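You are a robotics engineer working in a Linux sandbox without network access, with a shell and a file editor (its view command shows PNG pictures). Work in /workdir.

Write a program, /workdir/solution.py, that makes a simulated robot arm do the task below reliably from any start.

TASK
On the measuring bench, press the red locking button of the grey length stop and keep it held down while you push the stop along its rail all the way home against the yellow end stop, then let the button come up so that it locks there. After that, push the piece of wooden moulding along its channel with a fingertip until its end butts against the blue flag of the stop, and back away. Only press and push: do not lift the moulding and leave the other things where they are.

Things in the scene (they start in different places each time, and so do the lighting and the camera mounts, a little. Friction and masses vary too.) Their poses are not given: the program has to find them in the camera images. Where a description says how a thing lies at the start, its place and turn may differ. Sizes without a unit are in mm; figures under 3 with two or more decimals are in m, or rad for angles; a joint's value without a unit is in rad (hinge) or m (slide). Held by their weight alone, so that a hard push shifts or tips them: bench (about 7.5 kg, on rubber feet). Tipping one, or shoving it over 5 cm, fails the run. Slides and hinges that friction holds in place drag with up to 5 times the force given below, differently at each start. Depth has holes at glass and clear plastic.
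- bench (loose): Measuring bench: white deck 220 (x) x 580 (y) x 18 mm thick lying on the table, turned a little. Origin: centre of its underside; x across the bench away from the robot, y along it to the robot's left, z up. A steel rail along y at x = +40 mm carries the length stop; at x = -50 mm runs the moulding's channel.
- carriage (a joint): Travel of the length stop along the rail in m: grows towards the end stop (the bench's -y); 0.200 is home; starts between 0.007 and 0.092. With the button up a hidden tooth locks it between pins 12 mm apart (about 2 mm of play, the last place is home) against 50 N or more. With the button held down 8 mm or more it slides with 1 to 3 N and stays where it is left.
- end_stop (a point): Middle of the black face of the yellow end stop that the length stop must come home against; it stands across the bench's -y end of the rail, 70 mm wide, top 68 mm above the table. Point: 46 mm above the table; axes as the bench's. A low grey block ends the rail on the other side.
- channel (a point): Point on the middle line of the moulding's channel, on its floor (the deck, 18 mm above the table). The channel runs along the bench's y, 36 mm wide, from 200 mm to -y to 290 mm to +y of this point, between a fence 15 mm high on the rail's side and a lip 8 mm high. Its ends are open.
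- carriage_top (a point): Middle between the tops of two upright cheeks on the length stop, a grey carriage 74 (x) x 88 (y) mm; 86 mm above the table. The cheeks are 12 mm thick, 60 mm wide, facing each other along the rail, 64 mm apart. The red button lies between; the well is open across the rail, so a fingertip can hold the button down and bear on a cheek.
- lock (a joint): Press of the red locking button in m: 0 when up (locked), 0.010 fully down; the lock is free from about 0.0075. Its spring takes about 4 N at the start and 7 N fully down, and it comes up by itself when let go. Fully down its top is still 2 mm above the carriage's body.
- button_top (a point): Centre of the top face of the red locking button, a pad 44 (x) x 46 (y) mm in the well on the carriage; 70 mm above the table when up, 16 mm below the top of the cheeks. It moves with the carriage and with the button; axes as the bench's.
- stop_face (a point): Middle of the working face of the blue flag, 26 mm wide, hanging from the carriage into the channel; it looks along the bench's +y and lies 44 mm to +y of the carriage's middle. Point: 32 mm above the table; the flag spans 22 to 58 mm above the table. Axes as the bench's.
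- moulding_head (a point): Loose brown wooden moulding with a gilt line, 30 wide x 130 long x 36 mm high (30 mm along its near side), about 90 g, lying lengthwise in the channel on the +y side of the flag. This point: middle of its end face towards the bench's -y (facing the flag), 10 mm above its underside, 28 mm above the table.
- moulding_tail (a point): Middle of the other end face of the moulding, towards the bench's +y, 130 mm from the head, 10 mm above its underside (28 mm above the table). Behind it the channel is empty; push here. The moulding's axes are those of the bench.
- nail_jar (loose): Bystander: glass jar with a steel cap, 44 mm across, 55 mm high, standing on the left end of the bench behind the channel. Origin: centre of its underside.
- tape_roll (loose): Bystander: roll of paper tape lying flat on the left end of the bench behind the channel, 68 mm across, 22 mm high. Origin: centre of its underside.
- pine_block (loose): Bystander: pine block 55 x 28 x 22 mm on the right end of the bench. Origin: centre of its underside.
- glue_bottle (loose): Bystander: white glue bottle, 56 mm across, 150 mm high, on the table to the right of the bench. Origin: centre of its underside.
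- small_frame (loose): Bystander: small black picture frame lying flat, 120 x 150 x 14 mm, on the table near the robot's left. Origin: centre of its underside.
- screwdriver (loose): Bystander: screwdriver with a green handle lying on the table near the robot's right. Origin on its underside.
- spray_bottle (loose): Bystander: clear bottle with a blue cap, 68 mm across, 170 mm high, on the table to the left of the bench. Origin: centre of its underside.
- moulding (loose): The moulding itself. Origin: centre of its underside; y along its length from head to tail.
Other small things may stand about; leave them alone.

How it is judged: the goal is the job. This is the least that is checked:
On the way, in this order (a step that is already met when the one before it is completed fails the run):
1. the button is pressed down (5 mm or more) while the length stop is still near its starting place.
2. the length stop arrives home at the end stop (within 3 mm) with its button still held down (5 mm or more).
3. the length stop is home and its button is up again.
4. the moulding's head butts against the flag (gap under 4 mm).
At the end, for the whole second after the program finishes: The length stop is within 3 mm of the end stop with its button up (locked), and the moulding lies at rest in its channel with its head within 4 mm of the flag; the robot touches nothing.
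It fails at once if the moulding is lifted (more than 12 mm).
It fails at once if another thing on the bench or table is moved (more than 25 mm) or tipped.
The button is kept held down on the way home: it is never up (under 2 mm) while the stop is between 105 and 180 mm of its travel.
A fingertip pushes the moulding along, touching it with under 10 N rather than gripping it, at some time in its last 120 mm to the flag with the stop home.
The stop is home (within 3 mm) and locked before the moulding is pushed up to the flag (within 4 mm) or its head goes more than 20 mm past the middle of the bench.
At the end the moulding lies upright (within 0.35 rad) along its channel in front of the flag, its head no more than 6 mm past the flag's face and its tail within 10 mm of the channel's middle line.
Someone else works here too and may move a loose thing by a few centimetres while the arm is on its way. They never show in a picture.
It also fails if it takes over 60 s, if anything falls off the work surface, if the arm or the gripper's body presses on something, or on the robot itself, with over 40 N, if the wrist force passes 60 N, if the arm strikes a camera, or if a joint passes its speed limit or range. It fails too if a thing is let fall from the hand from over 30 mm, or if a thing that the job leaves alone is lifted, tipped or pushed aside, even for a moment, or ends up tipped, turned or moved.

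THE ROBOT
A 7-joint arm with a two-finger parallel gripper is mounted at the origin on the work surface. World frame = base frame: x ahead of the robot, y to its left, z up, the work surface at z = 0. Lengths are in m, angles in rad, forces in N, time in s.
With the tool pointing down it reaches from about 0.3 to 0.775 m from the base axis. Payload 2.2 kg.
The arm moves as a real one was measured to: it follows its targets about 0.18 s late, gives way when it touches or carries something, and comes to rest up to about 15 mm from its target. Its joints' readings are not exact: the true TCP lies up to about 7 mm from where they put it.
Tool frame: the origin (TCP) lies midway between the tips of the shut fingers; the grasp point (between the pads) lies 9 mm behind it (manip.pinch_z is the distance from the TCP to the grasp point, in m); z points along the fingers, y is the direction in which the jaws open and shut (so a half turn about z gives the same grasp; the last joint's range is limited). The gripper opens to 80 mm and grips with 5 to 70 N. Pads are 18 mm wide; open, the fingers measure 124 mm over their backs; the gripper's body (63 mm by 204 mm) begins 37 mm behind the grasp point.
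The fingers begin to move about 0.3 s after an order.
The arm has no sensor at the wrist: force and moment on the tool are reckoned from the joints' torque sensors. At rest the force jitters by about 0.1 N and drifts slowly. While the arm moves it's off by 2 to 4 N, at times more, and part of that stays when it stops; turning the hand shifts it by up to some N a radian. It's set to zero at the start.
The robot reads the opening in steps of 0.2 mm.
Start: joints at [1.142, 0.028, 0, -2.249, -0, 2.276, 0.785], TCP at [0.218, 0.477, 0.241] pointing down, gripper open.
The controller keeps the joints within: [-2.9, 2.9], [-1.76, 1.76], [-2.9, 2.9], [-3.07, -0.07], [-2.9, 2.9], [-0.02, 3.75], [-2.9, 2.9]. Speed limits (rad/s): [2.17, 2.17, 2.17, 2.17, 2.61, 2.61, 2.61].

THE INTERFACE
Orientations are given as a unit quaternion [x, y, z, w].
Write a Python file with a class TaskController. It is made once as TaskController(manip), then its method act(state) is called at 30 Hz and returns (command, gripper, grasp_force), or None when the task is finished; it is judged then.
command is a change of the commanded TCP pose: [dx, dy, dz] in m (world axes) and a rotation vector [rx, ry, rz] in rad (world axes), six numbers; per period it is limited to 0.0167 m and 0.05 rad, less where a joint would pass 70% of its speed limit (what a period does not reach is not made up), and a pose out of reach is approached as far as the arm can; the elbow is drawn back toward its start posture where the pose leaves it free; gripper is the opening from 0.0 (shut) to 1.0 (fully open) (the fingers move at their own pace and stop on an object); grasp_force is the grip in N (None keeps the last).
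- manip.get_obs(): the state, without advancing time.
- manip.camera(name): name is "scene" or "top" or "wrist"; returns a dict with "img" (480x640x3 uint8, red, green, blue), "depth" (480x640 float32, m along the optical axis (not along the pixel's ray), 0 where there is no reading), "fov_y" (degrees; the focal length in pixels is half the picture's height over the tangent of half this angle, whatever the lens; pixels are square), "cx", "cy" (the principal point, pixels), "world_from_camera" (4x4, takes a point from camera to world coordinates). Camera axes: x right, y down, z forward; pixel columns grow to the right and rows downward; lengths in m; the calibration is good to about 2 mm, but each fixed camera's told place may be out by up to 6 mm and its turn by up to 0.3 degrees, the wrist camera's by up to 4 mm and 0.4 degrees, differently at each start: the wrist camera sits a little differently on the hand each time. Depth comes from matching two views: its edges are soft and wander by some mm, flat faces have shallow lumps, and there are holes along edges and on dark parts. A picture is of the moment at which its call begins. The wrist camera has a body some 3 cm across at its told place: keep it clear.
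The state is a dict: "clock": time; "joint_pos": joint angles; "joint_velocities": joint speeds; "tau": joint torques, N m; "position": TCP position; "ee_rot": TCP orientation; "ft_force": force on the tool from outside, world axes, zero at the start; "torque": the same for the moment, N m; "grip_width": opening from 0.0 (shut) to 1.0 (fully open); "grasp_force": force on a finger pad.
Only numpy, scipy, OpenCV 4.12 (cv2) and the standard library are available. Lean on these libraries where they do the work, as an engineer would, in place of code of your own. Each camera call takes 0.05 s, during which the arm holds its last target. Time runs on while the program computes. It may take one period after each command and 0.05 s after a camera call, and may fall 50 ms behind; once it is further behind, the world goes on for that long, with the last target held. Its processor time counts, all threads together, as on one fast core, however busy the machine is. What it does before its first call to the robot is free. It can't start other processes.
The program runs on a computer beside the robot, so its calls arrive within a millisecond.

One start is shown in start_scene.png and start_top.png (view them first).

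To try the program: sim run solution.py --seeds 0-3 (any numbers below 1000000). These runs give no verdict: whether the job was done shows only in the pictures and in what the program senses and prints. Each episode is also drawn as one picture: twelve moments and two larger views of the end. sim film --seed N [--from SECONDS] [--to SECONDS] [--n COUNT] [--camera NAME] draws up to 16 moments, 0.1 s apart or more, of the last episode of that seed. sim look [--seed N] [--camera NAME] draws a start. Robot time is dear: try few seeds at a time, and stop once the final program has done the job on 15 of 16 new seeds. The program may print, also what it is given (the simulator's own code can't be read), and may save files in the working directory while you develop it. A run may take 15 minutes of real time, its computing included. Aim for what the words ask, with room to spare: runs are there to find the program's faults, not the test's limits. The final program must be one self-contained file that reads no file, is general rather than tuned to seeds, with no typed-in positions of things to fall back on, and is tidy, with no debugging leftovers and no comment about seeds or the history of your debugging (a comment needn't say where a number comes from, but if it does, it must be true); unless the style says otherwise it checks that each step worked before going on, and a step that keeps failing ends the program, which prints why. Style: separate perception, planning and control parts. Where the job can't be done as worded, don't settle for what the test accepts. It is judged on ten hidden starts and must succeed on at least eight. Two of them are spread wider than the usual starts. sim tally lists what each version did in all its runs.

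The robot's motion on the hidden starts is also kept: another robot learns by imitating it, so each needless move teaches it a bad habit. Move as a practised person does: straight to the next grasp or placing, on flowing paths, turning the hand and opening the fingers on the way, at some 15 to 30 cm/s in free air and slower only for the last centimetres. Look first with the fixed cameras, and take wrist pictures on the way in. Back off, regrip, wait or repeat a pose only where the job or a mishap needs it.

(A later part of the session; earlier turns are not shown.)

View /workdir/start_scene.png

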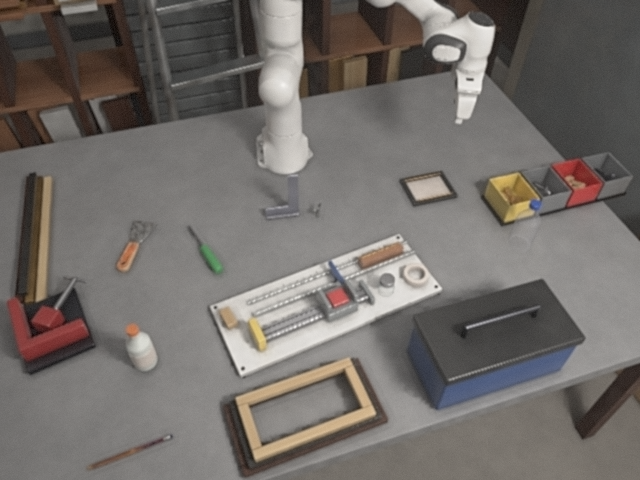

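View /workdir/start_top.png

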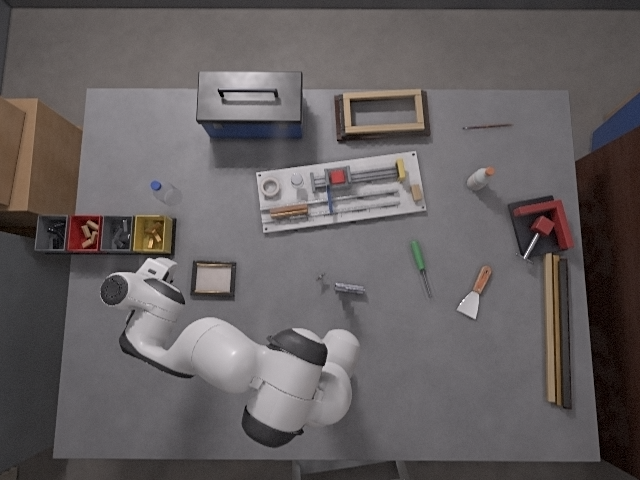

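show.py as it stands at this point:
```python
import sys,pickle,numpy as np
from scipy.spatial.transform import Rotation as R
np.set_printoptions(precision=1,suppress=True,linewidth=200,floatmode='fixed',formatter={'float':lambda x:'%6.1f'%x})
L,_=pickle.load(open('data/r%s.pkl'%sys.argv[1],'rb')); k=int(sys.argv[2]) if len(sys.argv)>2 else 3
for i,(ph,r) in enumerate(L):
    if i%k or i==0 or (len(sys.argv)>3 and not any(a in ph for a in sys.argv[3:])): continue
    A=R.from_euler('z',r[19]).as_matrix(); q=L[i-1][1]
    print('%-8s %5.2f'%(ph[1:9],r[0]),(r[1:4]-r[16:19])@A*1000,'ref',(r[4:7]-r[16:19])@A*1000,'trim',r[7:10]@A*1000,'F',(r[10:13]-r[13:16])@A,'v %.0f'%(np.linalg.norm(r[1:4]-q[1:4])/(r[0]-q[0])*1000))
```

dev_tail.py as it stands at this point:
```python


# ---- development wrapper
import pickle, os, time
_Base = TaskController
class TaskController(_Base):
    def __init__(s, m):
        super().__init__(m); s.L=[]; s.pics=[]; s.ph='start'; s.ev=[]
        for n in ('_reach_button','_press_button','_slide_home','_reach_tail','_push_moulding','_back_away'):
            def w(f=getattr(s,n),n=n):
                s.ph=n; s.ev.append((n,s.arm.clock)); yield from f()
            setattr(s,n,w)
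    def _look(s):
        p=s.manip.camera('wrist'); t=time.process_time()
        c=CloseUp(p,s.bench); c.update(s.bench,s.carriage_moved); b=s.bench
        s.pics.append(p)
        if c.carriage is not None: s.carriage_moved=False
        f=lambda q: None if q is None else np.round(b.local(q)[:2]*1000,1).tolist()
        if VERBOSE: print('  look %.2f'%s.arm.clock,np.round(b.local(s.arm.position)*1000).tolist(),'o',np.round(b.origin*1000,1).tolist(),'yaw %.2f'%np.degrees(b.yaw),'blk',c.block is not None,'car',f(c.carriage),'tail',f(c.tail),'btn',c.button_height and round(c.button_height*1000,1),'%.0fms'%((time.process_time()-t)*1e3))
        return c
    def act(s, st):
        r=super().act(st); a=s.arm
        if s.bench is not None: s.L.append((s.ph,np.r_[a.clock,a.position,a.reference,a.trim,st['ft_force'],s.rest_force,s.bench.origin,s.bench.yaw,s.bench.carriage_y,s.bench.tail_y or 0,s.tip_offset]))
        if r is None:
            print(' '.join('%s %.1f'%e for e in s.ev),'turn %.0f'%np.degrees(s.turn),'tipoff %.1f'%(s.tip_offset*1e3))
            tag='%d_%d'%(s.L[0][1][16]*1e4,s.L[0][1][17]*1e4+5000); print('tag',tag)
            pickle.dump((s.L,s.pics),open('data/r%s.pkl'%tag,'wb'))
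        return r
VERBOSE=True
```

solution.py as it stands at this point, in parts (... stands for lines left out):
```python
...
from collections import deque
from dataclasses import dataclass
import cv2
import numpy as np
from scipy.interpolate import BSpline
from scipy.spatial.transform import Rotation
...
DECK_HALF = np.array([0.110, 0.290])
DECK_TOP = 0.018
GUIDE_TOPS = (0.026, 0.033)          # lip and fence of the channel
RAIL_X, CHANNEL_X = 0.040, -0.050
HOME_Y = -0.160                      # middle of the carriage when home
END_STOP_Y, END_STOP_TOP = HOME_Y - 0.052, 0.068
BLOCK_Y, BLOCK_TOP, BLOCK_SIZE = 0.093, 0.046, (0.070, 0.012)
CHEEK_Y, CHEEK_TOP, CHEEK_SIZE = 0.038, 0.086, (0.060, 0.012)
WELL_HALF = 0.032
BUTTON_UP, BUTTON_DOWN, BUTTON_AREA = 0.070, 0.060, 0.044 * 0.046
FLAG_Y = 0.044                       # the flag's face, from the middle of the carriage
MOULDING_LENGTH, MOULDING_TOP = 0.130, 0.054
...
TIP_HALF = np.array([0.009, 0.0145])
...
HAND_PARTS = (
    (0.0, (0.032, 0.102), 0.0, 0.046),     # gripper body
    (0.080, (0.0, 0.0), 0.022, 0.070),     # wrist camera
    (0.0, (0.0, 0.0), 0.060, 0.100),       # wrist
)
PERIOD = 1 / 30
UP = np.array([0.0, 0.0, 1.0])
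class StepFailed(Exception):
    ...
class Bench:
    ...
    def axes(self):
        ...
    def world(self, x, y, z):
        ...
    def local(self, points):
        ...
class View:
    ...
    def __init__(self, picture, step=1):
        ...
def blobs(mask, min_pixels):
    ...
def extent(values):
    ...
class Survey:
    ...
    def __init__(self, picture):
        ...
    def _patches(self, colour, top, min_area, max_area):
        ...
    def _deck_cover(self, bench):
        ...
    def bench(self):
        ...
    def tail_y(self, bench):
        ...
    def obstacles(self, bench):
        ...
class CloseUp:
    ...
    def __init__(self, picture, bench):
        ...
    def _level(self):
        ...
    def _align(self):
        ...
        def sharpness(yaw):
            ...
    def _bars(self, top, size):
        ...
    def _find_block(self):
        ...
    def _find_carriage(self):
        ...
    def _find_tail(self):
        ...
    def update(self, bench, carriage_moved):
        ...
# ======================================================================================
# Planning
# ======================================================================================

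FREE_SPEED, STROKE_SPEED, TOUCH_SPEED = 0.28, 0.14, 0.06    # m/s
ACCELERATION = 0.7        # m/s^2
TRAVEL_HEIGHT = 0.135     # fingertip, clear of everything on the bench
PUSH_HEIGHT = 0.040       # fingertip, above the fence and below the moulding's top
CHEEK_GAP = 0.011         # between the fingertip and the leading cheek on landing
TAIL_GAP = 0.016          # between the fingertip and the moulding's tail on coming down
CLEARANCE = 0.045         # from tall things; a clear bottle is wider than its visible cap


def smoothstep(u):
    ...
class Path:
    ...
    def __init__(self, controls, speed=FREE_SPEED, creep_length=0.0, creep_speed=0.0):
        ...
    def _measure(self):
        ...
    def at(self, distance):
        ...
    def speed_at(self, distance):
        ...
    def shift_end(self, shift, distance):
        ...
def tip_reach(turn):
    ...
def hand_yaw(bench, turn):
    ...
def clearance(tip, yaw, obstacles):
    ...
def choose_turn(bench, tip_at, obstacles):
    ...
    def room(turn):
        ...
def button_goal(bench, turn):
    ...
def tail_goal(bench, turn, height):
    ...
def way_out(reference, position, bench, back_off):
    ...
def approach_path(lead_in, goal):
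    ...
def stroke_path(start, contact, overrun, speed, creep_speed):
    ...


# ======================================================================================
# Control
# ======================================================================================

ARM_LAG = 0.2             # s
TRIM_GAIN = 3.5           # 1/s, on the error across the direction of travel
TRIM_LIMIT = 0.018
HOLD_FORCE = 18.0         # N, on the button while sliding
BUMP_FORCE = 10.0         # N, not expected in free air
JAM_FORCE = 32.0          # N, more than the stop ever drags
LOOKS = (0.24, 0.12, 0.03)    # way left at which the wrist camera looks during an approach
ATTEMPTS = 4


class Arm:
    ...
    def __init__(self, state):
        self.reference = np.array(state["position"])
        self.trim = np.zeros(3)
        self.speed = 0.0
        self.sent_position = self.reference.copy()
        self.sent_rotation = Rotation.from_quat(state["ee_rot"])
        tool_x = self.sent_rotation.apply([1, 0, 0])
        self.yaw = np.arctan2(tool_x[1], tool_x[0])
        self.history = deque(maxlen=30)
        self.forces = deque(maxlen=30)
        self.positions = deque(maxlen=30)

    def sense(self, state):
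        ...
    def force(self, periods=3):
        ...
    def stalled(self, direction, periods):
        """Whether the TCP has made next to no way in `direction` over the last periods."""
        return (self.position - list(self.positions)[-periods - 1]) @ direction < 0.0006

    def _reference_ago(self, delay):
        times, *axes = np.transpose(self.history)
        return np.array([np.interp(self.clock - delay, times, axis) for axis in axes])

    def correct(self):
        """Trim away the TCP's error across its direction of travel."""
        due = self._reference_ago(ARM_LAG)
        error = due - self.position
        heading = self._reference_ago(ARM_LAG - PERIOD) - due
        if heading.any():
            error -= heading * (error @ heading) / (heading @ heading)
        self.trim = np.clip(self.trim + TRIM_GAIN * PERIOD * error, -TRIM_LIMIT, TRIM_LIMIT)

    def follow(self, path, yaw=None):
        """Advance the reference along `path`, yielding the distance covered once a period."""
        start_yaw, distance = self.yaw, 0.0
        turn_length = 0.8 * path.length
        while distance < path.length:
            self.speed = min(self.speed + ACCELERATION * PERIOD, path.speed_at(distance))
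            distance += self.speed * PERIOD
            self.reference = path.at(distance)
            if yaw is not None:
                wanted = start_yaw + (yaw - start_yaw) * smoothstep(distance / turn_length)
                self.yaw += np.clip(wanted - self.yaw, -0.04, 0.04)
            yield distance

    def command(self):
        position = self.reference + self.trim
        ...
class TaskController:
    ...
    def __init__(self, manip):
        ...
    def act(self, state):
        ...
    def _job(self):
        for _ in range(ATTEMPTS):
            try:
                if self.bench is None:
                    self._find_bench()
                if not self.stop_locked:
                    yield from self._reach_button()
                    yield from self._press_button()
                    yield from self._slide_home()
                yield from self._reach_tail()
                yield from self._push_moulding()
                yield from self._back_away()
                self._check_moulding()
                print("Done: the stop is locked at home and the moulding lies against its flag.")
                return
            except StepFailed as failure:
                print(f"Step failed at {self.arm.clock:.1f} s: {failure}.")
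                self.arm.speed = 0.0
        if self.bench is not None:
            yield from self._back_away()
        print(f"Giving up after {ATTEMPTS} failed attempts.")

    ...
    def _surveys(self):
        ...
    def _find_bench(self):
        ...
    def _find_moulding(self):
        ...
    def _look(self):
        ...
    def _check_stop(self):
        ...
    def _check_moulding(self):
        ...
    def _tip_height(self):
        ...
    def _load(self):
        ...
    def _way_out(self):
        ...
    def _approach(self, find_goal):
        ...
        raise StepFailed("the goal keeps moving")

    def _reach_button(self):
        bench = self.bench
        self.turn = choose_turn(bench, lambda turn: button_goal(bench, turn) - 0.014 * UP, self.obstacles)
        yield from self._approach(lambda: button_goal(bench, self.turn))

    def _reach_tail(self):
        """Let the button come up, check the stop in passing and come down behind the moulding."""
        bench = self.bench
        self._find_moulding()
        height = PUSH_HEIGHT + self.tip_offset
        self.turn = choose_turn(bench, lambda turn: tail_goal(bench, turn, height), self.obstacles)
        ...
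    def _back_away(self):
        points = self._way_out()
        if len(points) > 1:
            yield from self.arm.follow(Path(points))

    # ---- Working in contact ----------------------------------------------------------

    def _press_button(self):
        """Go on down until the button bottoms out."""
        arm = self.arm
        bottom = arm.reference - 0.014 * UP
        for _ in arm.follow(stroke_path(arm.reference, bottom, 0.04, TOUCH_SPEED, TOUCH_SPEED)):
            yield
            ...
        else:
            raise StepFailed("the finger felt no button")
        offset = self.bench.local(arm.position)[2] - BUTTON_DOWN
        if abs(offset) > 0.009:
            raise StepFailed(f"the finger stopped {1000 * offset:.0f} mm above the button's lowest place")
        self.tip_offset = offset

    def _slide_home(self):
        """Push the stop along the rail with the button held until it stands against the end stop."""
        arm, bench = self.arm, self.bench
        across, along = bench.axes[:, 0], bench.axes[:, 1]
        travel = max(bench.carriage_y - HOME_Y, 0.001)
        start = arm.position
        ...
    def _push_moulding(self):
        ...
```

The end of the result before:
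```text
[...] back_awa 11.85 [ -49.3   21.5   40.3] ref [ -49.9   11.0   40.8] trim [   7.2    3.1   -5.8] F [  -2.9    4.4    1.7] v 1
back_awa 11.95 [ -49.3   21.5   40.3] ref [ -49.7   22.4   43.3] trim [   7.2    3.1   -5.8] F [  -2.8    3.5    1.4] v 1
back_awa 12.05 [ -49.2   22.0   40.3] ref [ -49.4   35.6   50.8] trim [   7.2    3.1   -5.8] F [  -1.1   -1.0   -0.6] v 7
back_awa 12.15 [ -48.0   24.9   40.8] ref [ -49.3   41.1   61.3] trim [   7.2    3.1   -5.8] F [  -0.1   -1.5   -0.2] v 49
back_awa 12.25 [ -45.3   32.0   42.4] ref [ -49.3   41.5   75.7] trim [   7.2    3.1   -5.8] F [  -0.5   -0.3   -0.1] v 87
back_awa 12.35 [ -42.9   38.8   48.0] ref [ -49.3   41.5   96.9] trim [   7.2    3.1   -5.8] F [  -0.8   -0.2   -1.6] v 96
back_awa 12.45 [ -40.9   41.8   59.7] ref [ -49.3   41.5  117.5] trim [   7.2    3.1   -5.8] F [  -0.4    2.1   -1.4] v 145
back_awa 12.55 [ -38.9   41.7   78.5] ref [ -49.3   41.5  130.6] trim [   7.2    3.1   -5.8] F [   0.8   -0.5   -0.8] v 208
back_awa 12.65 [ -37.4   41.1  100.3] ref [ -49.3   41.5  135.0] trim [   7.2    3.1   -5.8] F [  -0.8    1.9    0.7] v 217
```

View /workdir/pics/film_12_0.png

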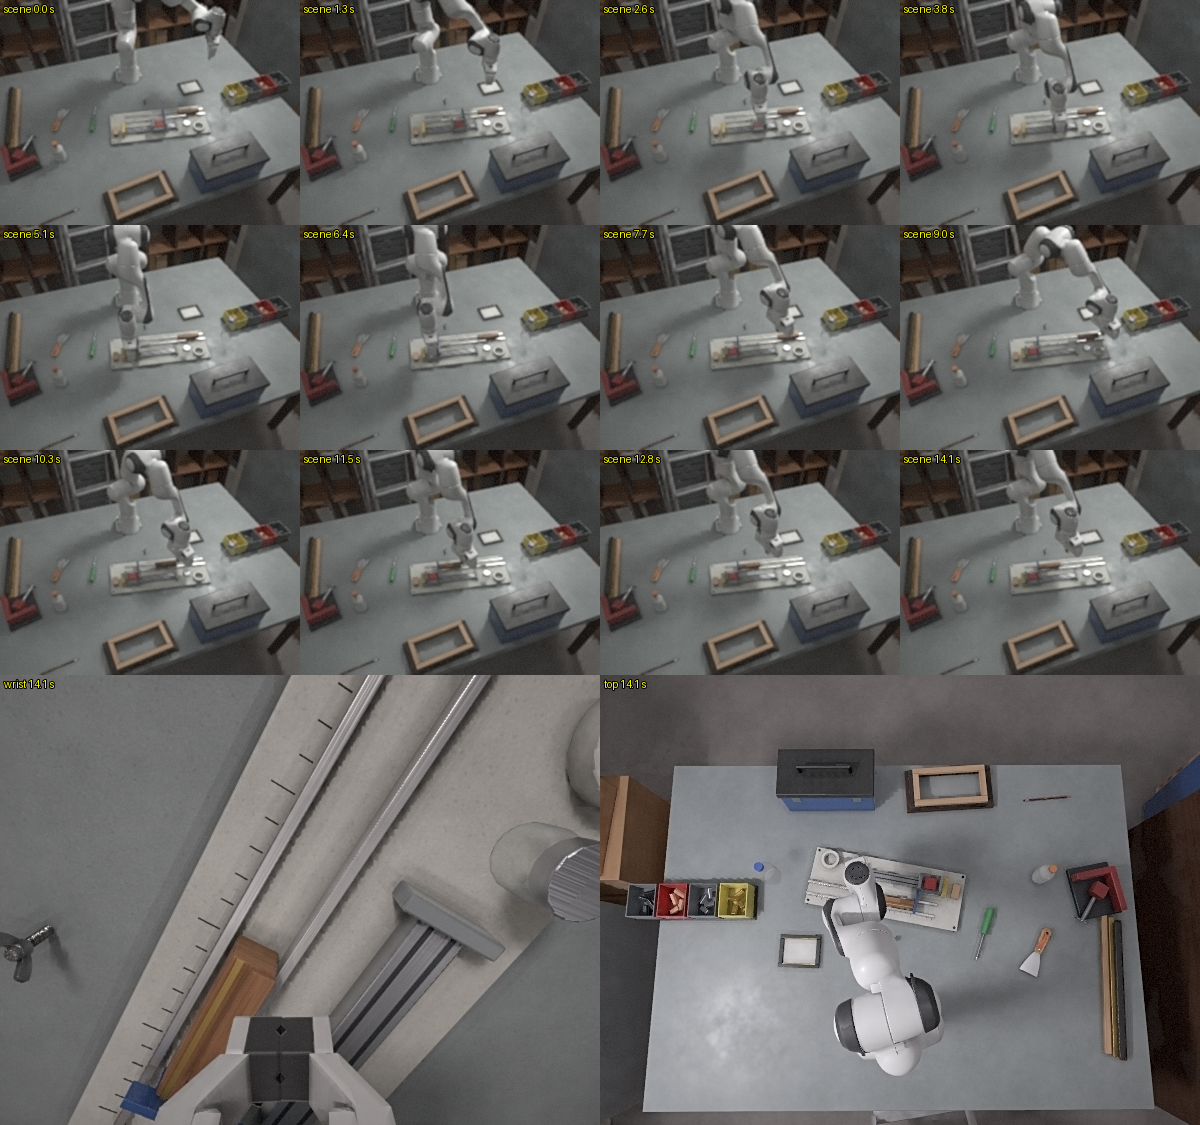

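```bash
cd /workdir; sed -i "s/s.bench.tail_y or 0,s.tip_offset\]/s.bench.tail_y or 0,s.tip_offset,st['joint_pos'],st['joint_velocities'],a.sent_position,a.yaw,st['ee_rot']]/; s/^VERBOSE=True/VERBOSE=False/" dev_tail.py; cat solution.py dev_tail.py > dev.py; rm data/r*.pkl; sim run dev.py --seeds 3-5
cat > ident.py <<'E'
import glob,pickle,numpy as np
from scipy.spatial.transform import Rotation as R
np.set_printoptions(precision=4,suppress=True,linewidth=200)
DH=[(0,.333,0),(0,0,-1),(0,.316,1),(.0825,0,1),(-.0825,.384,-1),(0,0,1),(.088,0,1)]
def jac(q,tcp):
    Rm=np.eye(3);p=np.zeros(3);J=[]
    for (a,d,al),t in zip(DH,q):
        p=p+a*Rm[:,0]; Rm=Rm@R.from_euler('XZ',[al*np.pi/2,t]).as_matrix(); p=p+d*Rm[:,2]
        J.append(np.r_[np.cross(Rm[:,2],tcp-p),Rm[:,2]])
    return np.array(J).T,(tcp-p)@Rm
A=[];B=[];PH=[];Q=[]
for f in glob.glob('data/r*.pkl'):
    L,_=pickle.load(open(f,'rb')); X=np.array([r for _,r in L])
    for i in range(8,len(L)-1):
        ph=L[i][0]; r=X[i]
        if ph in('_slide_home','_press_button') or (ph=='_reach_tail' and r[3]<0.085 and r[2]<-0.05) or ph=='_back_away': continue
        q=r[23:30]; qd=r[30:37]; J,off=jac(q,r[1:4]); qdd=(X[i+1,30:37]-X[i-1,30:37])/(X[i+1,0]-X[i-1,0])
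        c=X[i-1]; e=np.r_[c[37:40]-r[1:4],(R.from_euler('xz',[np.pi,c[40]])*R.from_quat(r[41:45]).inv()).as_rotvec()]
        A.append(np.hstack([J*qd,J*np.tanh(qd/0.02),J*qdd])); B.append(e); PH.append(ph); Q.append(np.r_[r[0],np.linalg.lstsq(J,e,rcond=None)[0],qd])
print(off)
A=np.array(A);B=np.array(B);W=np.array([1,1,1,.3,.3,.3])
for n in (7,14,21):
    c=np.linalg.lstsq((A[...,:n]*W[:,None]).reshape(-1,n),(B*W).ravel(),rcond=None)[0]; print(c.reshape(-1,7)); print('rms',np.sqrt(((A[...,:n]@c-B)**2).mean(0))*1000)
pickle.dump(np.array(Q),open('data/q.pkl','wb'))
for r in Q[:260:4]: print('%.2f'%r[0],np.round(r[1:8]*1000).astype(int),np.round(r[8:]*1000).astype(int))
E
python3 ident.py
```

```text
seed 3: ran (14.27 s)
  peaks (forces smoothed over 0.04 s; joint_speed as a share of its limit): {'wrist_N': 24.46, 'joint_speed': 0.37}
  printed:
    Done: the stop is locked at home and the moulding lies against its flag.
    _reach_button 0.0 _press_button 3.5 _slide_home 4.1 _reach_tail 6.0 _push_moulding 9.3 _back_away 12.1 turn 0 tipoff -0.7
    tag 6029_4390
seed 4: ran (14.03 s)
  peaks (forces smoothed over 0.04 s; joint_speed as a share of its limit): {'wrist_N': 26.27, 'joint_speed': 0.32}
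  printed:
    Done: the stop is locked at home and the moulding lies against its flag.
    _reach_button 0.0 _press_button 3.4 _slide_home 4.0 _reach_tail 5.8 _push_moulding 9.1 _back_away 11.8 turn 0 tipoff 3.7
    tag 5812_4642
seed 5: ran (13.8 s)
  peaks (forces smoothed over 0.04 s; joint_speed as a share of its limit): {'wrist_N': 25.15, 'joint_speed': 0.35}
  printed:
    Done: the stop is locked at home and the moulding lies against its flag.
    _reach_button 0.0 _press_button 3.3 _slide_home 3.9 _reach_tail 5.4 _push_moulding 8.7 _back_away 11.6 turn 0 tipoff 2.3
    tag 5207_4977
seed 3 drawn, picture: /workdir/pics/film_15_3.png
seed 4 drawn, picture: /workdir/pics/film_15_4.png
seed 5 drawn, picture: /workdir/pics/film_15_5.png
3 run
[ 0.     -0.      0.2192]
[[0.1562 0.2695 0.1982 0.2682 0.3404 0.3455 0.2281]]
rms [ 5.8849  6.4409  5.3387 14.037   9.831  11.2368]
[[0.1396 0.2432 0.167  0.2284 0.1838 0.2663 0.1831]
 [0.0053 0.0084 0.0042 0.0141 0.0221 0.0094 0.0251]]
rms [ 5.2437  5.7022  5.0365 12.9602  9.3932  7.996 ]
[[0.1491 0.2444 0.1557 0.2362 0.1633 0.2801 0.1819]
 [0.004  0.0085 0.0024 0.0118 0.0217 0.0061 0.0238]
 [0.0135 0.0176 0.0087 0.0124 0.0017 0.0119 0.0101]]
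rms [ 5.0838  3.6151  4.2811 13.5125  8.9713  8.2538]
0.32 [-21 -29 -20 -49   1  19 -48] [-39  -2 -60 -14   2   1  -1]
0.45 [-37 -63 -34 -99   0  43 -97] [-133  -21 -143 -131    1    2 -222]
0.58 [ -44  -89  -42 -129   -6   58 -124] [-240 -124 -232 -302   -2  120 -467]
0.72 [ -43  -99  -44 -134  -13   58 -132] [-295 -207 -270 -375  -28  145 -589]
0.85 [ -42  -94  -46 -125  -19   57 -138] [-303 -245 -272 -373  -64  135 -624]
0.98 [ -43  -76  -50 -107  -22   56 -145] [-305 -212 -273 -333  -82  137 -653]
1.12 [ -44  -50  -56  -82  -21   55 -155] [-320 -117 -277 -248  -71  156 -698]
1.25 [ -45  -23  -59  -55  -17   53 -164] [-330    6 -279 -140  -37  172 -748]
1.38 [ -44   10  -61  -24   -9   49 -172] [-339   16 -270  -74    1  145 -788]
1.52 [ -41   48  -62    6    8   48 -181] [-347  119 -248    2    0  170 -798]
1.65 [ -39   83  -59   44   38   39 -193] [-360  228 -205   39    0  207 -789]
1.78 [ -40  109  -51   79   70   25 -206] [-379  353 -141  213  162  134 -822]
1.92 [ -50  122  -38  102   86   11 -208] [-410  438  -68  368  260   47 -828]
2.10 [ -54  104  -12   96   79   -3 -170] [-353  400    0  372  191    0 -593]
2.23 [ -73  112   -6  112   86  -14 -181] [-379  397   -1  400  201    1 -608]
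2.37 [ -86  119    4  127   90  -30 -177] [-459  430   11  463  189  -10 -611]
2.55 [ -77  105   21  123   76  -41 -133] [-438  409   54  474  131 -104 -440]
2.68 [ -88  126   29  151   79  -47 -133] [-424  402  117  511  110 -125 -363]
2.82 [ -78  126   36  136   71  -30 -108] [-444  464  150  579   91 -118 -311]
2.95 [-51  98  39  85  54  -4 -70] [-347  435  176  406   46    2 -175]
3.13 [-35  66  35  48  42  22 -51] [-136  273  150  153    5   39  -15]
3.27 [-35  51  30  40  36  21 -50] [-114  218  143   90   -1  119    1]
6.45 [ 11 -53 -13  -2 -16 -59  17] [   0 -179    3   73  -51 -213   14]
6.63 [ 17 -44  -9 -33 -14 -23  25] [   0 -197    0    0  -29 -177   24]
6.77 [ 38 -63  -5 -84 -18   9  49] [  17 -135   49  -65  -39  -70   96]
6.90 [  63  -83    1 -131  -24   41   80] [ 148 -178   88 -260  -55   -1  252]
7.03 [  74  -90    4 -143  -26   60   97] [ 299 -218  120 -374  -73   90  420]
7.17 [  73  -84    5 -129  -26   57  102] [ 372 -222  127 -372  -80  140  501]
7.30 [  70  -68    6 -106  -26   50  103] [ 373 -190  123 -305  -77  119  514]
7.43 [ 69 -48   7 -80 -26  44 106] [ 357 -123  119 -213  -70   91  511]
7.57 [ 70 -27   7 -53 -26  38 109] [ 359  -35  114 -104  -67   74  509]
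7.75 [ 60  -5   4 -22 -25  27  95] [287  -1  65 -24 -51  26 398]
7.88 [ 71  21   7   6 -27  23 109] [317   9  80   0 -56  21 443]
8.02 [ 75  52   6  47 -30  12 114] [384  75  82  41 -62  38 493]
8.20 [ 60  71  -2  82 -27  -6  91] [330 186  30 200 -44   1 384]
8.33 [ 65  89  -4 106 -27 -17  93] [310 265  24 330 -42   1 373]
8.47 [ 48  93 -10  97 -24 -12  67] [309 329   3 365 -31   1 321]
8.60 [ 22  83 -16  68 -19   7  34] [173 324   0 268 -15   2 174]
8.78 [ 15  64 -18  45 -18  26  22] [  1 241 -18 115  -5  85  12]
8.92 [ 19  50 -16  37 -17  23  24] [  0 210 -22  75  -2 120   0]
9.05 [ 22  38 -15  30 -17  19  27] [ 26 149 -19  48   1 101   6]
9.18 [  8   8 -15  -1 -14  20  13] [ 30  69 -24   1   2  70   1]
9.32 [ -7 -16 -13 -35 -10  29  -5] [  1   1 -62   2   3  17   0]
9.45 [-26 -45  -6 -84  -5  46 -31] [-35  -6 -85 -66   0  77   0]
9.58 [ -37  -72    0 -117   -3   53  -52] [-124  -92  -49 -233    0  141  -85]
9.72 [ -41  -85    4 -132   -2   52  -60] [-156 -191  -38 -335    1  128 -158]
9.85 [ -43  -86    6 -129    0   51  -64] [-177 -233  -31 -373   -1  130 -192]
9.98 [ -45  -78    8 -117    3   48  -67] [-178 -234  -26 -349    1  117 -201]
10.12 [ -49  -65    8 -102    6   46  -72] [-185 -198  -29 -306   -1  107 -214]
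10.25 [-52 -52   9 -86   8  44 -76] [-195 -139  -31 -244   -1  106 -231]
10.38 [-56 -43  11 -74  11  40 -79] [-206  -87  -31 -184   -3  100 -245]
10.52 [-58 -39  12 -66  13  37 -81] [-216  -51  -31 -140    1   87 -252]
10.65 [-60 -38  14 -62  16  34 -83] [-222  -38  -28 -111    1   73 -257]
10.78 [-62 -40  15 -61  18  31 -84] [-226  -41  -27  -97    0   56 -257]
10.92 [-51 -38  18 -54  18  26 -71] [-220  -48  -24  -89    8   40 -247]
11.05 [-34 -34  20 -46  17  22 -51] [-139  -37   -4  -60    6   20 -146]
11.18 [-29 -32  20 -42  17  20 -45] [-39 -28  -1 -32   7   7 -60]
11.32 [-31 -30  19 -39  17  20 -46] [-13 -20   1 -21   8   5 -35]
11.45 [-33 -27  18 -37  17  20 -48] [-32  -7   0 -12   4   4 -42]
11.58 [-34 -26  17 -36  17  20 -49] [-47  -1   0  -4   4   6 -52]
11.72 [-34 -26  17 -36  17  20 -48] [-14   1  24  -1  36  18 -51]
0.35 [-25 -35 -24 -58   1  23 -64] [-58   1 -77 -32   2   4 -22]
0.48 [ -40  -67  -38 -105   -1   47 -113] [-163  -35 -170 -160    0   27 -316]
0.62 [ -45  -88  -43 -127   -7   57 -140] [-264 -130 -250 -306   -1  132 -566]
0.75 [ -44  -94  -45 -127  -14   56 -151] [-302 -199 -273 -352  -33  140 -685]
```

```bash
cd /workdir; python3 - <<'E'
s=open('solution.py').read()
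def rep(a,b):
    global s
    assert s.count(a)==1,(a,s.count(a)); s=s.replace(a,b)
a=s.index('    def correct(self):'); b=s.index('    def follow(')
s=s[:a]+'''    def correct(self):
        """Steer out the error across the direction of travel; along it the arm stays soft."""
        due = self._reference_ago(ARM_LAG)
        heading = self._reference_ago(ARM_LAG - 3 * PERIOD) - due
        heading /= np.linalg.norm(heading) + 1e-9
        error = due - self.position
        error -= heading * (error @ heading)

        # An incremental PID, so that it can pause and resume without a jump.
        elapsed = self.clock - self.corrected_at
        resumed = elapsed > 0.2
        rate = np.zeros(3) if resumed else (error - self.error) / elapsed
        steering = GAIN_P * error + GAIN_D * rate
        change = GAIN_I * PERIOD * error + (0.0 if resumed else steering - self.steering)
        change += 3.0 * PERIOD * (FRICTION_LEAD - self.trim @ heading) * heading
        self.trim = np.clip(self.trim + change, -TRIM_LIMIT, TRIM_LIMIT)
        self.error, self.steering, self.corrected_at = error, steering, self.clock

'''+s[b:]
rep("TRIM_GAIN = 3.5           # 1/s, on the error across the direction of travel\nTRIM_LIMIT = 0.018\n","GAIN_P, GAIN_I, GAIN_D = 1.3, 6.0, 0.06\nFRICTION_LEAD = 0.006     # by which the target leads to overcome the joints' friction\nTRIM_LIMIT = 0.025\n")
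rep("        self.speed = 0.0\n        self.sent_p","        self.error, self.steering, self.corrected_at = np.zeros(3), np.zeros(3), -np.inf\n        self.speed = 0.0\n        self.sent_p")
rep("PUSH_HEIGHT = 0.040","PUSH_HEIGHT = 0.042")
open('solution.py','w').write(s)
d=open('dev_tail.py').read()
d=d.replace("            tag=","""            def seg(n):
                X=np.array([q for p,q in s.L if p==n]); A=s.bench.axes
                return (X[:,1:4]-X[:,16:19])@A*1000,(X[:,10:13]-X[:,13:16])@A,X
            try:
                P,F,X=seg('_slide_home'); print('slide: land',np.round(P[0]-[40,X[0,20]*1e3,0],1),'travel %.0f'%(X[0,20]*1e3+160),'x %.1f..%.1f z range %.1f Fz %.0f..%.0f drag %.1f endF %.0f end y %.1f'%(P[:,0].min(),P[:,0].max(),np.ptp(P[3:,2]),F[:,2].min(),F[:,2].max(),np.median(F[:,1]),F[-1,1],P[-1,1]),'carriage %.1f'%(s.bench.carriage_y*1e3))
                P,F,X=seg('_push_moulding'); P[:,2]-=s.tip_offset*1e3; k=P[:,1]<X[0,21]*1e3+tip_reach(s.turn)*1e3+2
                T,_,XT=seg('_reach_tail'); T=np.vstack([T-[0,0,s.tip_offset*1e3],P]); j=np.argmax((T[:,2]<56)&(T[:,1]>0))
                print('push: gap on descent %.1f'%(T[j,1]-X[0,21]*1e3-tip_reach(s.turn)*1e3),'x %.1f..%.1f z %.1f..%.1f Fmax %.1f end y %.1f tail %.1f'%(P[k,0].min(),P[k,0].max(),P[k,2].min(),P[k,2].max(),max(F[:,1].max(),seg('_back_away')[1][:,1].max()),P[-1,1],s.bench.tail_y*1e3))
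            except Exception as e: print('stats',e)
            tag=""")
open('dev_tail.py','w').write(d)
E
cat solution.py dev_tail.py > dev.py; sim run dev.py --seeds 0-1;  python3 show.py 4750_5481 3 | cut -c1-130
```

```text
seed 0: ran (13.37 s)
  peaks (forces smoothed over 0.04 s; joint_speed as a share of its limit): {'wrist_N': 25.52, 'joint_speed': 0.32}
  printed:
    Done: the stop is locked at home and the moulding lies against its flag.
    _reach_button 0.0 _press_button 3.0 _slide_home 3.5 _reach_tail 5.4 _push_moulding 8.8 _back_away 11.2 turn 30 tipoff -1.6
    slide: land [  1.2 -13.   58.4] travel 153 x 39.7..41.4 z range 0.3 Fz 11..23 drag 3.2 endF 13 end y -176.2 carriage -161.3
    push: gap on descent 13.2 x -50.9..-44.4 z 37.6..42.8 Fmax 5.9 end y 27.8 tail 14.0
    tag 4750_5481
seed 1: ran (13.57 s)
  peaks (forces smoothed over 0.04 s; joint_speed as a share of its limit): {'wrist_N': 24.39, 'joint_speed': 0.41}
  printed:
    Done: the stop is locked at home and the moulding lies against its flag.
    _reach_button 0.0 _press_button 3.2 _slide_home 3.8 _reach_tail 5.9 _push_moulding 9.2 _back_away 11.4 turn 0 tipoff 0.3
    slide: land [  0.3 -17.   60.3] travel 188 x 37.6..40.3 z range 0.3 Fz 12..24 drag 3.7 endF 12 end y -180.5 carriage -161.9
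    push: gap on descent 13.1 x -54.0..-42.9 z 39.0..44.7 Fmax 5.4 end y 21.2 tail 13.8
    tag 5796_5134
seed 0 drawn, picture: /workdir/pics/film_17_0.png
seed 1 drawn, picture: /workdir/pics/film_17_1.png
2 run
reach_bu  0.15 [-334.7  372.1  242.0] ref [-329.4  366.6  240.5] trim [   0.8   -0.8   -0.2] F [   0.0   -0.0    0.1] v 0
reach_bu  0.25 [-334.0  371.9  242.0] ref [-319.9  356.7  237.7] trim [   0.8   -2.5   -0.8] F [  -1.0   -0.6   -0.7] v 15
reach_bu  0.35 [-329.7  369.8  240.9] ref [-305.6  341.9  233.6] trim [  -1.0   -5.7   -0.2] F [  -2.2    0.0    0.8] v 71
reach_bu  0.45 [-320.7  362.1  236.5] ref [-287.1  322.6  228.3] trim [  -1.9   -8.7    4.0] F [  -2.1    0.6   -1.1] v 156
reach_bu  0.55 [-306.2  348.1  231.2] ref [-268.1  302.9  222.8] trim [  -3.3  -11.5    6.1] F [  -1.4    1.5   -0.9] v 234
reach_bu  0.65 [-287.1  328.7  227.6] ref [-249.0  283.1  217.3] trim [  -5.4  -13.2    3.2] F [  -0.2    1.6    1.1] v 291
reach_bu  0.75 [-266.5  306.4  224.6] ref [-230.0  263.3  211.8] trim [  -6.2  -13.2   -0.8] F [   0.1    0.9    0.0] v 309
reach_bu  0.85 [-247.3  283.3  219.1] ref [-210.9  243.6  206.3] trim [  -4.5  -11.8   -0.9] F [   1.9   -0.5    0.6] v 303
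reach_bu  0.95 [-228.8  261.2  211.5] ref [-191.9  223.8  200.8] trim [  -2.4  -10.8    1.9] F [  -0.6   -0.8    0.1] v 295
reach_bu  1.05 [-209.7  240.7  204.6] ref [-172.8  204.0  195.3] trim [  -2.0  -10.9    3.1] F [  -0.2   -0.1   -1.8] v 288
reach_bu  1.15 [-189.6  221.0  199.8] ref [-153.8  184.2  189.9] trim [  -3.0  -11.5    1.3] F [   0.2   -0.6   -0.4] v 286
reach_bu  1.25 [-169.7  200.9  195.4] ref [-134.7  164.5  184.4] trim [  -3.2  -11.3   -0.3] F [  -0.1   -1.4    1.7] v 286
reach_bu  1.35 [-151.3  180.1  190.4] ref [-115.6  144.7  178.9] trim [  -1.2   -9.0   -1.7] F [  -0.4   -1.3   -0.4] v 281
reach_bu  1.45 [-133.9  159.3  186.2] ref [ -96.6  124.9  173.4] trim [   1.1   -5.9   -5.0] F [  -0.4   -0.9   -0.4] v 273
reach_bu  1.60 [-105.7  129.7  174.1] ref [ -77.0  104.8  162.9] trim [   1.9   -4.5   -7.4] F [   0.6    1.0   -0.8] v 273
reach_bu  1.70 [ -91.5  112.9  167.1] ref [ -58.0   84.9  157.8] trim [   6.4   -1.3   -3.4] F [  -2.0   -1.4    0.6] v 214
reach_bu  1.80 [ -78.4   97.7  160.7] ref [ -39.1   64.8  153.1] trim [   9.7    1.0   -0.7] F [  -0.8   -1.4   -0.4] v 214
reach_bu  1.90 [ -61.0   82.1  157.5] ref [ -20.2   44.6  148.6] trim [   8.4    0.5   -3.8] F [  -0.4   -1.1    0.1] v 250
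reach_bu  2.00 [ -40.9   66.1  156.1] ref [  -1.8   25.7  144.8] trim [   6.6   -0.4   -7.7] F [  -1.8    0.6   -1.2] v 274
reach_bu  2.15 [ -15.0   37.3  148.6] ref [  16.8    5.6  139.5] trim [   9.7    1.8   -4.5] F [  -0.6    0.4    0.2] v 236
reach_bu  2.25 [  -1.3   21.5  143.2] ref [  31.0   -9.8  131.0] trim [  10.9    2.3   -2.4] F [  -1.8   -0.7    0.8] v 214
reach_bu  2.35 [  15.2    6.2  139.7] ref [  38.4  -17.8  120.4] trim [   8.4    1.3   -6.0] F [   1.1   -1.7   -1.4] v 234
reach_bu  2.45 [  29.9   -9.0  134.3] ref [  40.0  -19.4  109.1] trim [   6.8    4.5   -8.7] F [   0.8   -0.3    1.7] v 205
reach_bu  2.60 [  39.2  -19.4  117.0] ref [  39.6  -17.9   94.8] trim [   7.6    6.5   -5.0] F [   1.0   -1.3   -0.4] v 147
reach_bu  2.70 [  39.7  -18.2  103.9] ref [  39.9  -18.5   86.4] trim [   7.8    2.8   -5.9] F [  -0.8   -1.4   -1.1] v 126
reach_bu  2.80 [  39.6  -15.1   93.0] ref [  40.0  -18.8   80.4] trim [   8.0   -2.7   -5.5] F [   0.0   -0.4    0.3] v 107
reach_bu  2.90 [  39.9  -15.9   84.0] ref [  40.0  -18.8   74.4] trim [   7.8   -1.4   -5.7] F [   0.8    0.9    0.4] v 86
press_bu  3.00 [  40.6  -19.9   77.2] ref [  40.0  -18.8   70.0] trim [   7.4    0.5   -5.9] F [   0.1   -0.1   -1.1] v 73
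press_bu  3.10 [  41.0  -21.9   72.3] ref [  40.0  -18.8   64.0] trim [   7.4    0.5   -5.9] F [   1.2   -0.2   -0.6] v 46
press_bu  3.20 [  41.1  -21.3   67.9] ref [  40.0  -18.8   58.0] trim [   7.4    0.5   -5.9] F [  -0.3   -1.5    0.1] v 45
press_bu  3.30 [  41.1  -20.2   63.2] ref [  40.0  -18.8   52.0] trim [   7.4    0.5   -5.9] F [  -3.5   -1.6    5.1] v 47
press_bu  3.40 [  41.0  -20.1   60.3] ref [  40.0  -18.8   46.0] trim [   7.4    0.5   -5.9] F [  -4.6   -2.3    7.2] v 24
press_bu  3.50 [  41.2  -20.1   58.4] ref [  40.0  -18.8   40.0] trim [   7.4    0.5   -5.9] F [ -12.4   -1.7   20.9] v 15
slide_ho  3.60 [  41.1  -19.1   58.2] ref [  40.0  -23.5   40.0] trim [   6.3    0.5   -5.8] F [ -11.6   -2.1   20.4] v 12
slide_ho  3.70 [  41.2  -18.3   58.2] ref [  40.0  -35.1   40.0] trim [   5.2    0.5   -5.4] F [ -11.6   -1.6   20.2] v 2
slide_ho  3.80 [  41.3  -18.9   58.2] ref [  40.0  -49.1   40.0] trim [   4.0    0.5   -5.0] F [ -13.4    1.2   20.7] v 11
slide_ho  3.90 [  41.3  -23.2   58.2] ref [  40.0  -63.1   40.0] trim [   2.6    0.5   -4.3] F [ -12.8    3.3   21.2] v 63
slide_ho  4.00 [  41.2  -33.3   58.2] ref [  40.0  -77.1   40.0] trim [   1.2    0.5   -3.7] F [ -13.4    5.3   21.4] v 118
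slide_ho  4.10 [  41.1  -47.5   58.2] ref [  40.0  -91.1   40.0] trim [  -0.1    0.5   -3.1] F [ -11.6    3.2   20.0] v 150
slide_ho  4.20 [  40.9  -63.1   58.2] ref [  40.0 -105.1   40.0] trim [  -1.1    0.5   -2.7] F [ -11.2    4.3   20.3] v 158
slide_ho  4.30 [  40.8  -78.7   58.2] ref [  40.0 -119.1   40.0] trim [  -2.1    0.5   -2.5] F [  -9.2    3.6   16.7] v 155
slide_ho  4.40 [  40.6  -93.8   58.2] ref [  40.0 -133.1   40.0] trim [  -3.0    0.5   -2.6] F [ -10.1    2.8   17.8] v 149
slide_ho  4.50 [  40.5 -108.4   58.2] ref [  40.0 -147.1   40.0] trim [  -3.8    0.5   -2.4] F [  -8.8    2.0   19.7] v 146
slide_ho  4.60 [  40.3 -122.9   58.2] ref [  40.0 -161.1   40.0] trim [  -4.5    0.5   -2.1] F [  -9.1    3.2   19.1] v 144
slide_ho  4.70 [  40.2 -137.3   58.2] ref [  40.0 -172.7   40.0] trim [  -5.3    0.5   -2.0] F [  -8.3    4.0   19.8] v 144
slide_ho  4.80 [  40.0 -151.5   58.2] ref [  40.0 -178.7   40.0] trim [  -5.9    0.5   -2.0] F [  -8.2    3.3   16.5] v 140
slide_ho  4.90 [  39.9 -163.8   58.3] ref [  40.0 -184.7   40.0] trim [  -6.3    0.5   -2.6] F [  -5.3    2.5   12.6] v 112
slide_ho  5.00 [  39.7 -172.6   58.3] ref [  40.0 -190.7   40.0] trim [  -6.5    0.5   -3.9] F [  -4.9    1.3   10.7] v 77
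slide_ho  5.10 [  39.8 -175.7   58.2] ref [  40.0 -196.7   40.0] trim [  -6.5    0.5   -5.0] F [  -5.0    4.8   16.6] v 4
slide_ho  5.20 [  39.8 -175.9   58.0] ref [  40.0 -202.7   40.0] trim [  -6.8    0.5   -5.0] F [  -6.7    7.3   20.6] v 2
slide_ho  5.30 [  39.8 -176.0   58.1] ref [  40.0 -208.7   40.0] trim [  -7.1    0.5   -4.5] F [  -5.6   10.6   19.8] v 2
reach_ta  5.40 [  39.8 -176.2   58.1] ref [  26.2 -210.5   42.9] trim [   7.4    0.5   -5.9] F [  -5.4   13.5   19.3] v 2
reach_ta  5.55 [  39.8 -176.4   58.1] ref [  30.7 -200.3   49.6] trim [   7.4    0.5   -5.9] F [  -4.0   13.6   17.5] v 2
reach_ta  5.65 [  39.9 -176.2   58.3] ref [  36.6 -186.6   61.9] trim [   7.4    0.5   -5.9] F [  -5.2    9.2   13.3] v 3
reach_ta  5.75 [  40.1 -176.1   58.6] ref [  39.6 -179.7   75.3] trim [   7.4    0.5   -5.9] F [  -3.2    4.2    7.1] v 4
reach_ta  5.85 [  40.3 -175.9   60.6] ref [  39.8 -179.2   89.6] trim [   7.4    0.5   -5.9] F [  -5.7    0.7    4.3] v 32
reach_ta  5.95 [  40.9 -176.0   66.8] ref [  39.8 -179.2  108.2] trim [   7.1   -0.4   -4.6] F [  -3.6   -1.2    1.4] v 80
reach_ta  6.05 [  44.4 -175.8   78.0] ref [  39.7 -178.6  120.4] trim [  -0.8    0.0   -2.5] F [  -1.3   -0.4   -1.8] v 135
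reach_ta  6.15 [  47.5 -175.1   93.0] ref [  38.7 -172.8  127.4] trim [  -7.1   -3.7   -0.1] F [   0.5    1.0   -0.1] v 154
reach_ta  6.30 [  47.4 -174.7  115.1] ref [  36.1 -159.4  131.5] trim [ -10.2   -6.3    9.5] F [  -0.6    0.7    0.4] v 129
reach_ta  6.40 [  44.8 -174.0  126.1] ref [  32.1 -138.6  132.2] trim [ -10.8   -0.5    1.0] F [   0.4   -2.4    0.5] v 112
reach_ta  6.50 [  40.2 -166.1  133.7] ref [  26.9 -111.9  130.4] trim [  -9.5   -0.7   -1.8] F [  -1.1   -4.1    1.6] v 142
reach_ta  6.60 [  33.9 -145.2  133.6] ref [  21.6  -84.4  128.4] trim [  -7.8    0.9    2.3] F [   0.1   -3.2    1.1] v 257
reach_ta  6.70 [  27.6 -115.9  129.7] ref [  16.3  -57.0  126.3] trim [  -8.5    2.1    4.5] F [   0.4    0.5   -0.9] v 318
reach_ta  6.80 [  22.2  -83.7  127.3] ref [  11.0  -29.6  124.3] trim [ -10.5    2.4    3.9] F [  -2.4    0.7   -1.1] v 329
reach_ta  6.90 [  16.2  -52.4  126.1] ref [   5.7   -2.2  122.3] trim [ -10.3    2.8    2.3] F [  -0.5   -1.2    4.2] v 313
reach_ta  7.00 [   9.0  -23.3  124.9] ref [   0.4   25.2  120.2] trim [  -7.5    3.7    0.6] F [  -1.5   -0.7   -1.4] v 293
reach_ta  7.10 [   1.7    3.9  124.6] ref [  -4.9   52.6  118.2] trim [  -3.7    4.4   -3.6] F [  -1.8    0.5    1.0] v 278
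reach_ta  7.20 [  -5.8   29.8  123.9] ref [ -10.2   80.1  116.2] trim [   2.5    5.6   -6.5] F [  -0.8    1.6    0.1] v 267
reach_ta  7.30 [ -12.5   53.3  120.9] ref [ -15.3  105.7  114.1] trim [   7.8    6.8   -5.9] F [  -1.0   -4.0   -0.8] v 263
reach_ta  7.45 [ -16.4   90.1  116.0] ref [ -20.6  133.1  112.1] trim [   4.2    6.3   -3.9] F [  -0.2   -2.1   -1.9] v 222
reach_ta  7.55 [ -17.5  110.7  113.5] ref [ -25.9  160.5  110.0] trim [   2.5    6.2   -3.0] F [  -1.5    0.0   -0.1] v 210
reach_ta  7.65 [ -21.2  133.8  111.8] ref [ -31.2  187.9  107.9] trim [   3.1    6.3   -3.6] F [  -0.2   -2.2    0.6] v 249
reach_ta  7.75 [ -27.0  160.1  110.7] ref [ -36.5  215.3  105.7] trim [   5.3    6.6   -5.3] F [  -0.3   -1.6    0.3] v 279
reach_ta  7.90 [ -35.8  200.7  108.3] ref [ -41.8  242.8  103.3] trim [   7.2    6.9   -6.8] F [  -1.2    1.3    0.4] v 259
reach_ta  8.00 [ -39.6  222.1  105.7] ref [ -46.3  265.9   98.6] trim [   7.2    7.1   -5.6] F [  -2.2   -0.6    1.2] v 210
reach_ta  8.10 [ -42.3  243.5  103.0] ref [ -49.0  279.9   90.3] trim [   5.6    6.7   -5.7] F [  -0.2    0.1   -0.0] v 221
reach_ta  8.20 [ -46.2  264.5   99.0] ref [ -50.0  284.7   80.3] trim [   6.8    6.0   -6.9] F [  -1.0   -0.3    2.0] v 213
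reach_ta  8.30 [ -51.1  280.2   91.3] ref [ -50.3  284.7   66.3] trim [  10.8    2.5   -8.2] F [  -1.5    1.0    1.3] v 161
reach_ta  8.45 [ -52.3  286.3   74.6] ref [ -50.1  284.8   55.0] trim [  10.0    2.9   -5.9] F [  -0.6    1.7    0.9] v 117
reach_ta  8.55 [ -48.6  283.8   63.7] ref [ -50.0  284.8   49.0] trim [   3.8    7.3   -6.1] F [  -1.0    1.4    0.3] v 118
reach_ta  8.65 [ -46.6  282.1   53.9] ref [ -50.0  284.8   43.0] trim [   1.8    9.6   -6.0] F [  -0.0   -0.8    1.0] v 93
push_mou  8.75 [ -48.9  284.0   46.0] ref [ -50.0  282.1   40.4] trim [   5.5    6.1   -6.0] F [   0.4    1.6   -0.6] v 84
push_mou  8.85 [ -51.5  286.6   40.2] ref [ -50.0  273.7   40.4] trim [   8.8    2.7   -6.0] F [  -1.3    2.1    0.8] v 57
push_mou  8.95 [ -50.1  284.7   37.0] ref [ -50.0  264.6   40.4] trim [   4.3    3.7    0.1] F [  -3.0   -0.1    0.1] v 55
push_mou  9.05 [ -44.9  279.6   36.9] ref [ -50.0  251.0   40.4] trim [  -5.5    0.6    2.1] F [  -2.0    0.2   -1.4] v 71
push_mou  9.15 [ -43.2  273.0   36.4] ref [ -50.0  237.0   40.4] trim [  -8.3   -1.2    5.5] F [   0.5    3.5    0.4] v 81
push_mou  9.25 [ -46.5  262.5   36.0] ref [ -50.0  223.0   40.4] trim [  -4.9   -2.5    8.2] F [  -0.4    2.0    0.6] v 123
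push_mou  9.35 [ -48.9  248.7   37.5] ref [ -50.0  209.0   40.4] trim [  -4.5   -3.5    7.1] F [   1.4    2.9   -2.1] v 150
push_mou  9.45 [ -47.8  232.6   40.1] ref [ -50.0  195.0   40.4] trim [  -8.7   -4.1    4.3] F [  -0.7    1.6    0.1] v 169
push_mou  9.55 [ -46.7  215.7   41.0] ref [ -50.0  181.0   40.4] trim [ -11.0   -4.6    4.3] F [  -1.4    1.5    0.2] v 169
push_mou  9.65 [ -48.3  199.6   39.7] ref [ -50.0  167.0   40.4] trim [  -8.9   -5.0    7.1] F [  -0.9   -0.8    0.8] v 159
push_mou  9.75 [ -50.4  184.7   38.7] ref [ -50.0  153.0   40.4] trim [  -6.7   -5.3    8.5] F [  -0.5    0.4   -0.8] v 147
push_mou  9.85 [ -50.4  170.2   39.5] ref [ -50.0  139.0   40.4] trim [  -7.8   -5.5    7.1] F [   0.1    2.2    0.7] v 147
push_mou  9.95 [ -49.3  155.6   40.8] ref [ -50.0  125.0   40.4] trim [  -9.5   -5.6    5.5] F [  -0.0    0.5   -0.2] v 148
push_mou 10.05 [ -49.3  140.8   40.9] ref [ -50.0  111.0   40.4] trim [  -9.1   -5.7    5.9] F [  -1.1    4.0    0.7] v 147
push_mou 10.15 [ -50.3  126.5   40.1] ref [ -50.0   97.0   40.4] trim [  -7.5   -5.8    7.1] F [   1.0    2.4    1.3] v 142
push_mou 10.25 [ -50.7  112.5   39.9] ref [ -50.0   83.0   40.4] trim [  -7.3   -5.9    7.2] F [  -0.4    1.6   -0.0] v 141
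push_mou 10.35 [ -50.1   98.2   40.3] ref [ -50.0   69.0   40.4] trim [  -8.2   -5.9    6.5] F [  -1.4    0.7    0.2] v 145
push_mou 10.45 [ -49.7   83.7   40.5] ref [ -50.0   55.0   40.4] trim [  -8.6   -5.9    6.5] F [  -0.8    3.5   -1.0] v 145
push_mou 10.55 [ -50.0   69.3   40.3] ref [ -50.0   41.1   40.4] trim [  -7.9   -5.9    6.9] F [  -1.3    1.9    1.0] v 143
push_mou 10.65 [ -50.3   55.2   40.2] ref [ -50.0   32.7   40.4] trim [  -7.5   -6.0    6.8] F [   0.4    1.1    0.4] v 140
push_mou 10.75 [ -50.3   41.9   40.5] ref [ -50.0   30.2   40.4] trim [  -7.5   -6.0    6.4] F [  -1.7    0.9   -0.4] v 127
push_mou 10.85 [ -50.3   32.2   40.7] ref [ -50.0   27.7   40.4] trim [  -7.2   -6.0    5.9] F [  -1.0    1.9    1.0] v 79
push_mou 10.95 [ -50.6   27.8   40.9] ref [ -50.0   25.2   40.4] trim [  -6.4   -6.0    5.5] F [  -0.4    5.9   -2.3] v 26
push_mou 11.05 [ -50.3   27.9   41.2] ref [ -50.0   22.7   40.4] trim [  -6.9   -6.0    4.6] F [   0.1    4.4   -2.3] v 3
push_mou 11.15 [ -50.4   27.9   41.1] ref [ -50.0   20.2   40.4] trim [  -6.2   -6.0    4.6] F [  -0.8    4.7   -2.4] v 4
back_awa 11.25 [ -50.6   27.8   40.9] ref [ -50.1   24.8   41.1] trim [  -6.2   -6.0    4.6] F [  -1.3    5.2   -2.6] v 1
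back_awa 11.35 [ -50.4   27.8   41.0] ref [ -50.3   35.7   45.0] trim [  -6.2   -6.0    4.6] F [  -1.8    4.9   -3.0] v 2
back_awa 11.45 [ -50.4   28.4   41.3] ref [ -50.5   44.9   54.0] trim [  -6.2   -6.0    4.6] F [  -1.2    1.2   -3.5] v 11
back_awa 11.55 [ -50.2   30.8   43.4] ref [ -50.5   47.8   66.7] trim [  -6.2   -6.0    4.6] F [  -0.7    1.1   -2.0] v 46
back_awa 11.65 [ -50.4   35.2   49.2] ref [ -50.5   47.8   85.6] trim [  -6.2   -6.0    4.6] F [  -0.5    0.2   -0.7] v 87
back_awa 11.75 [ -50.3   38.9   60.1] ref [ -50.5   47.8  108.7] trim [  -6.2   -6.0    4.6] F [  -1.0    0.0   -2.0] v 133
back_awa 11.85 [ -49.1   40.6   77.2] ref [ -50.5   47.8  125.4] trim [  -6.2   -6.0    4.6] F [  -0.3    0.1   -2.4] v 193
back_awa 11.95 [ -47.6   40.9   98.9] ref [ -50.5   47.8  134.3] trim [  -6.2   -6.0    4.6] F [   1.2    0.7   -1.1] v 224
```

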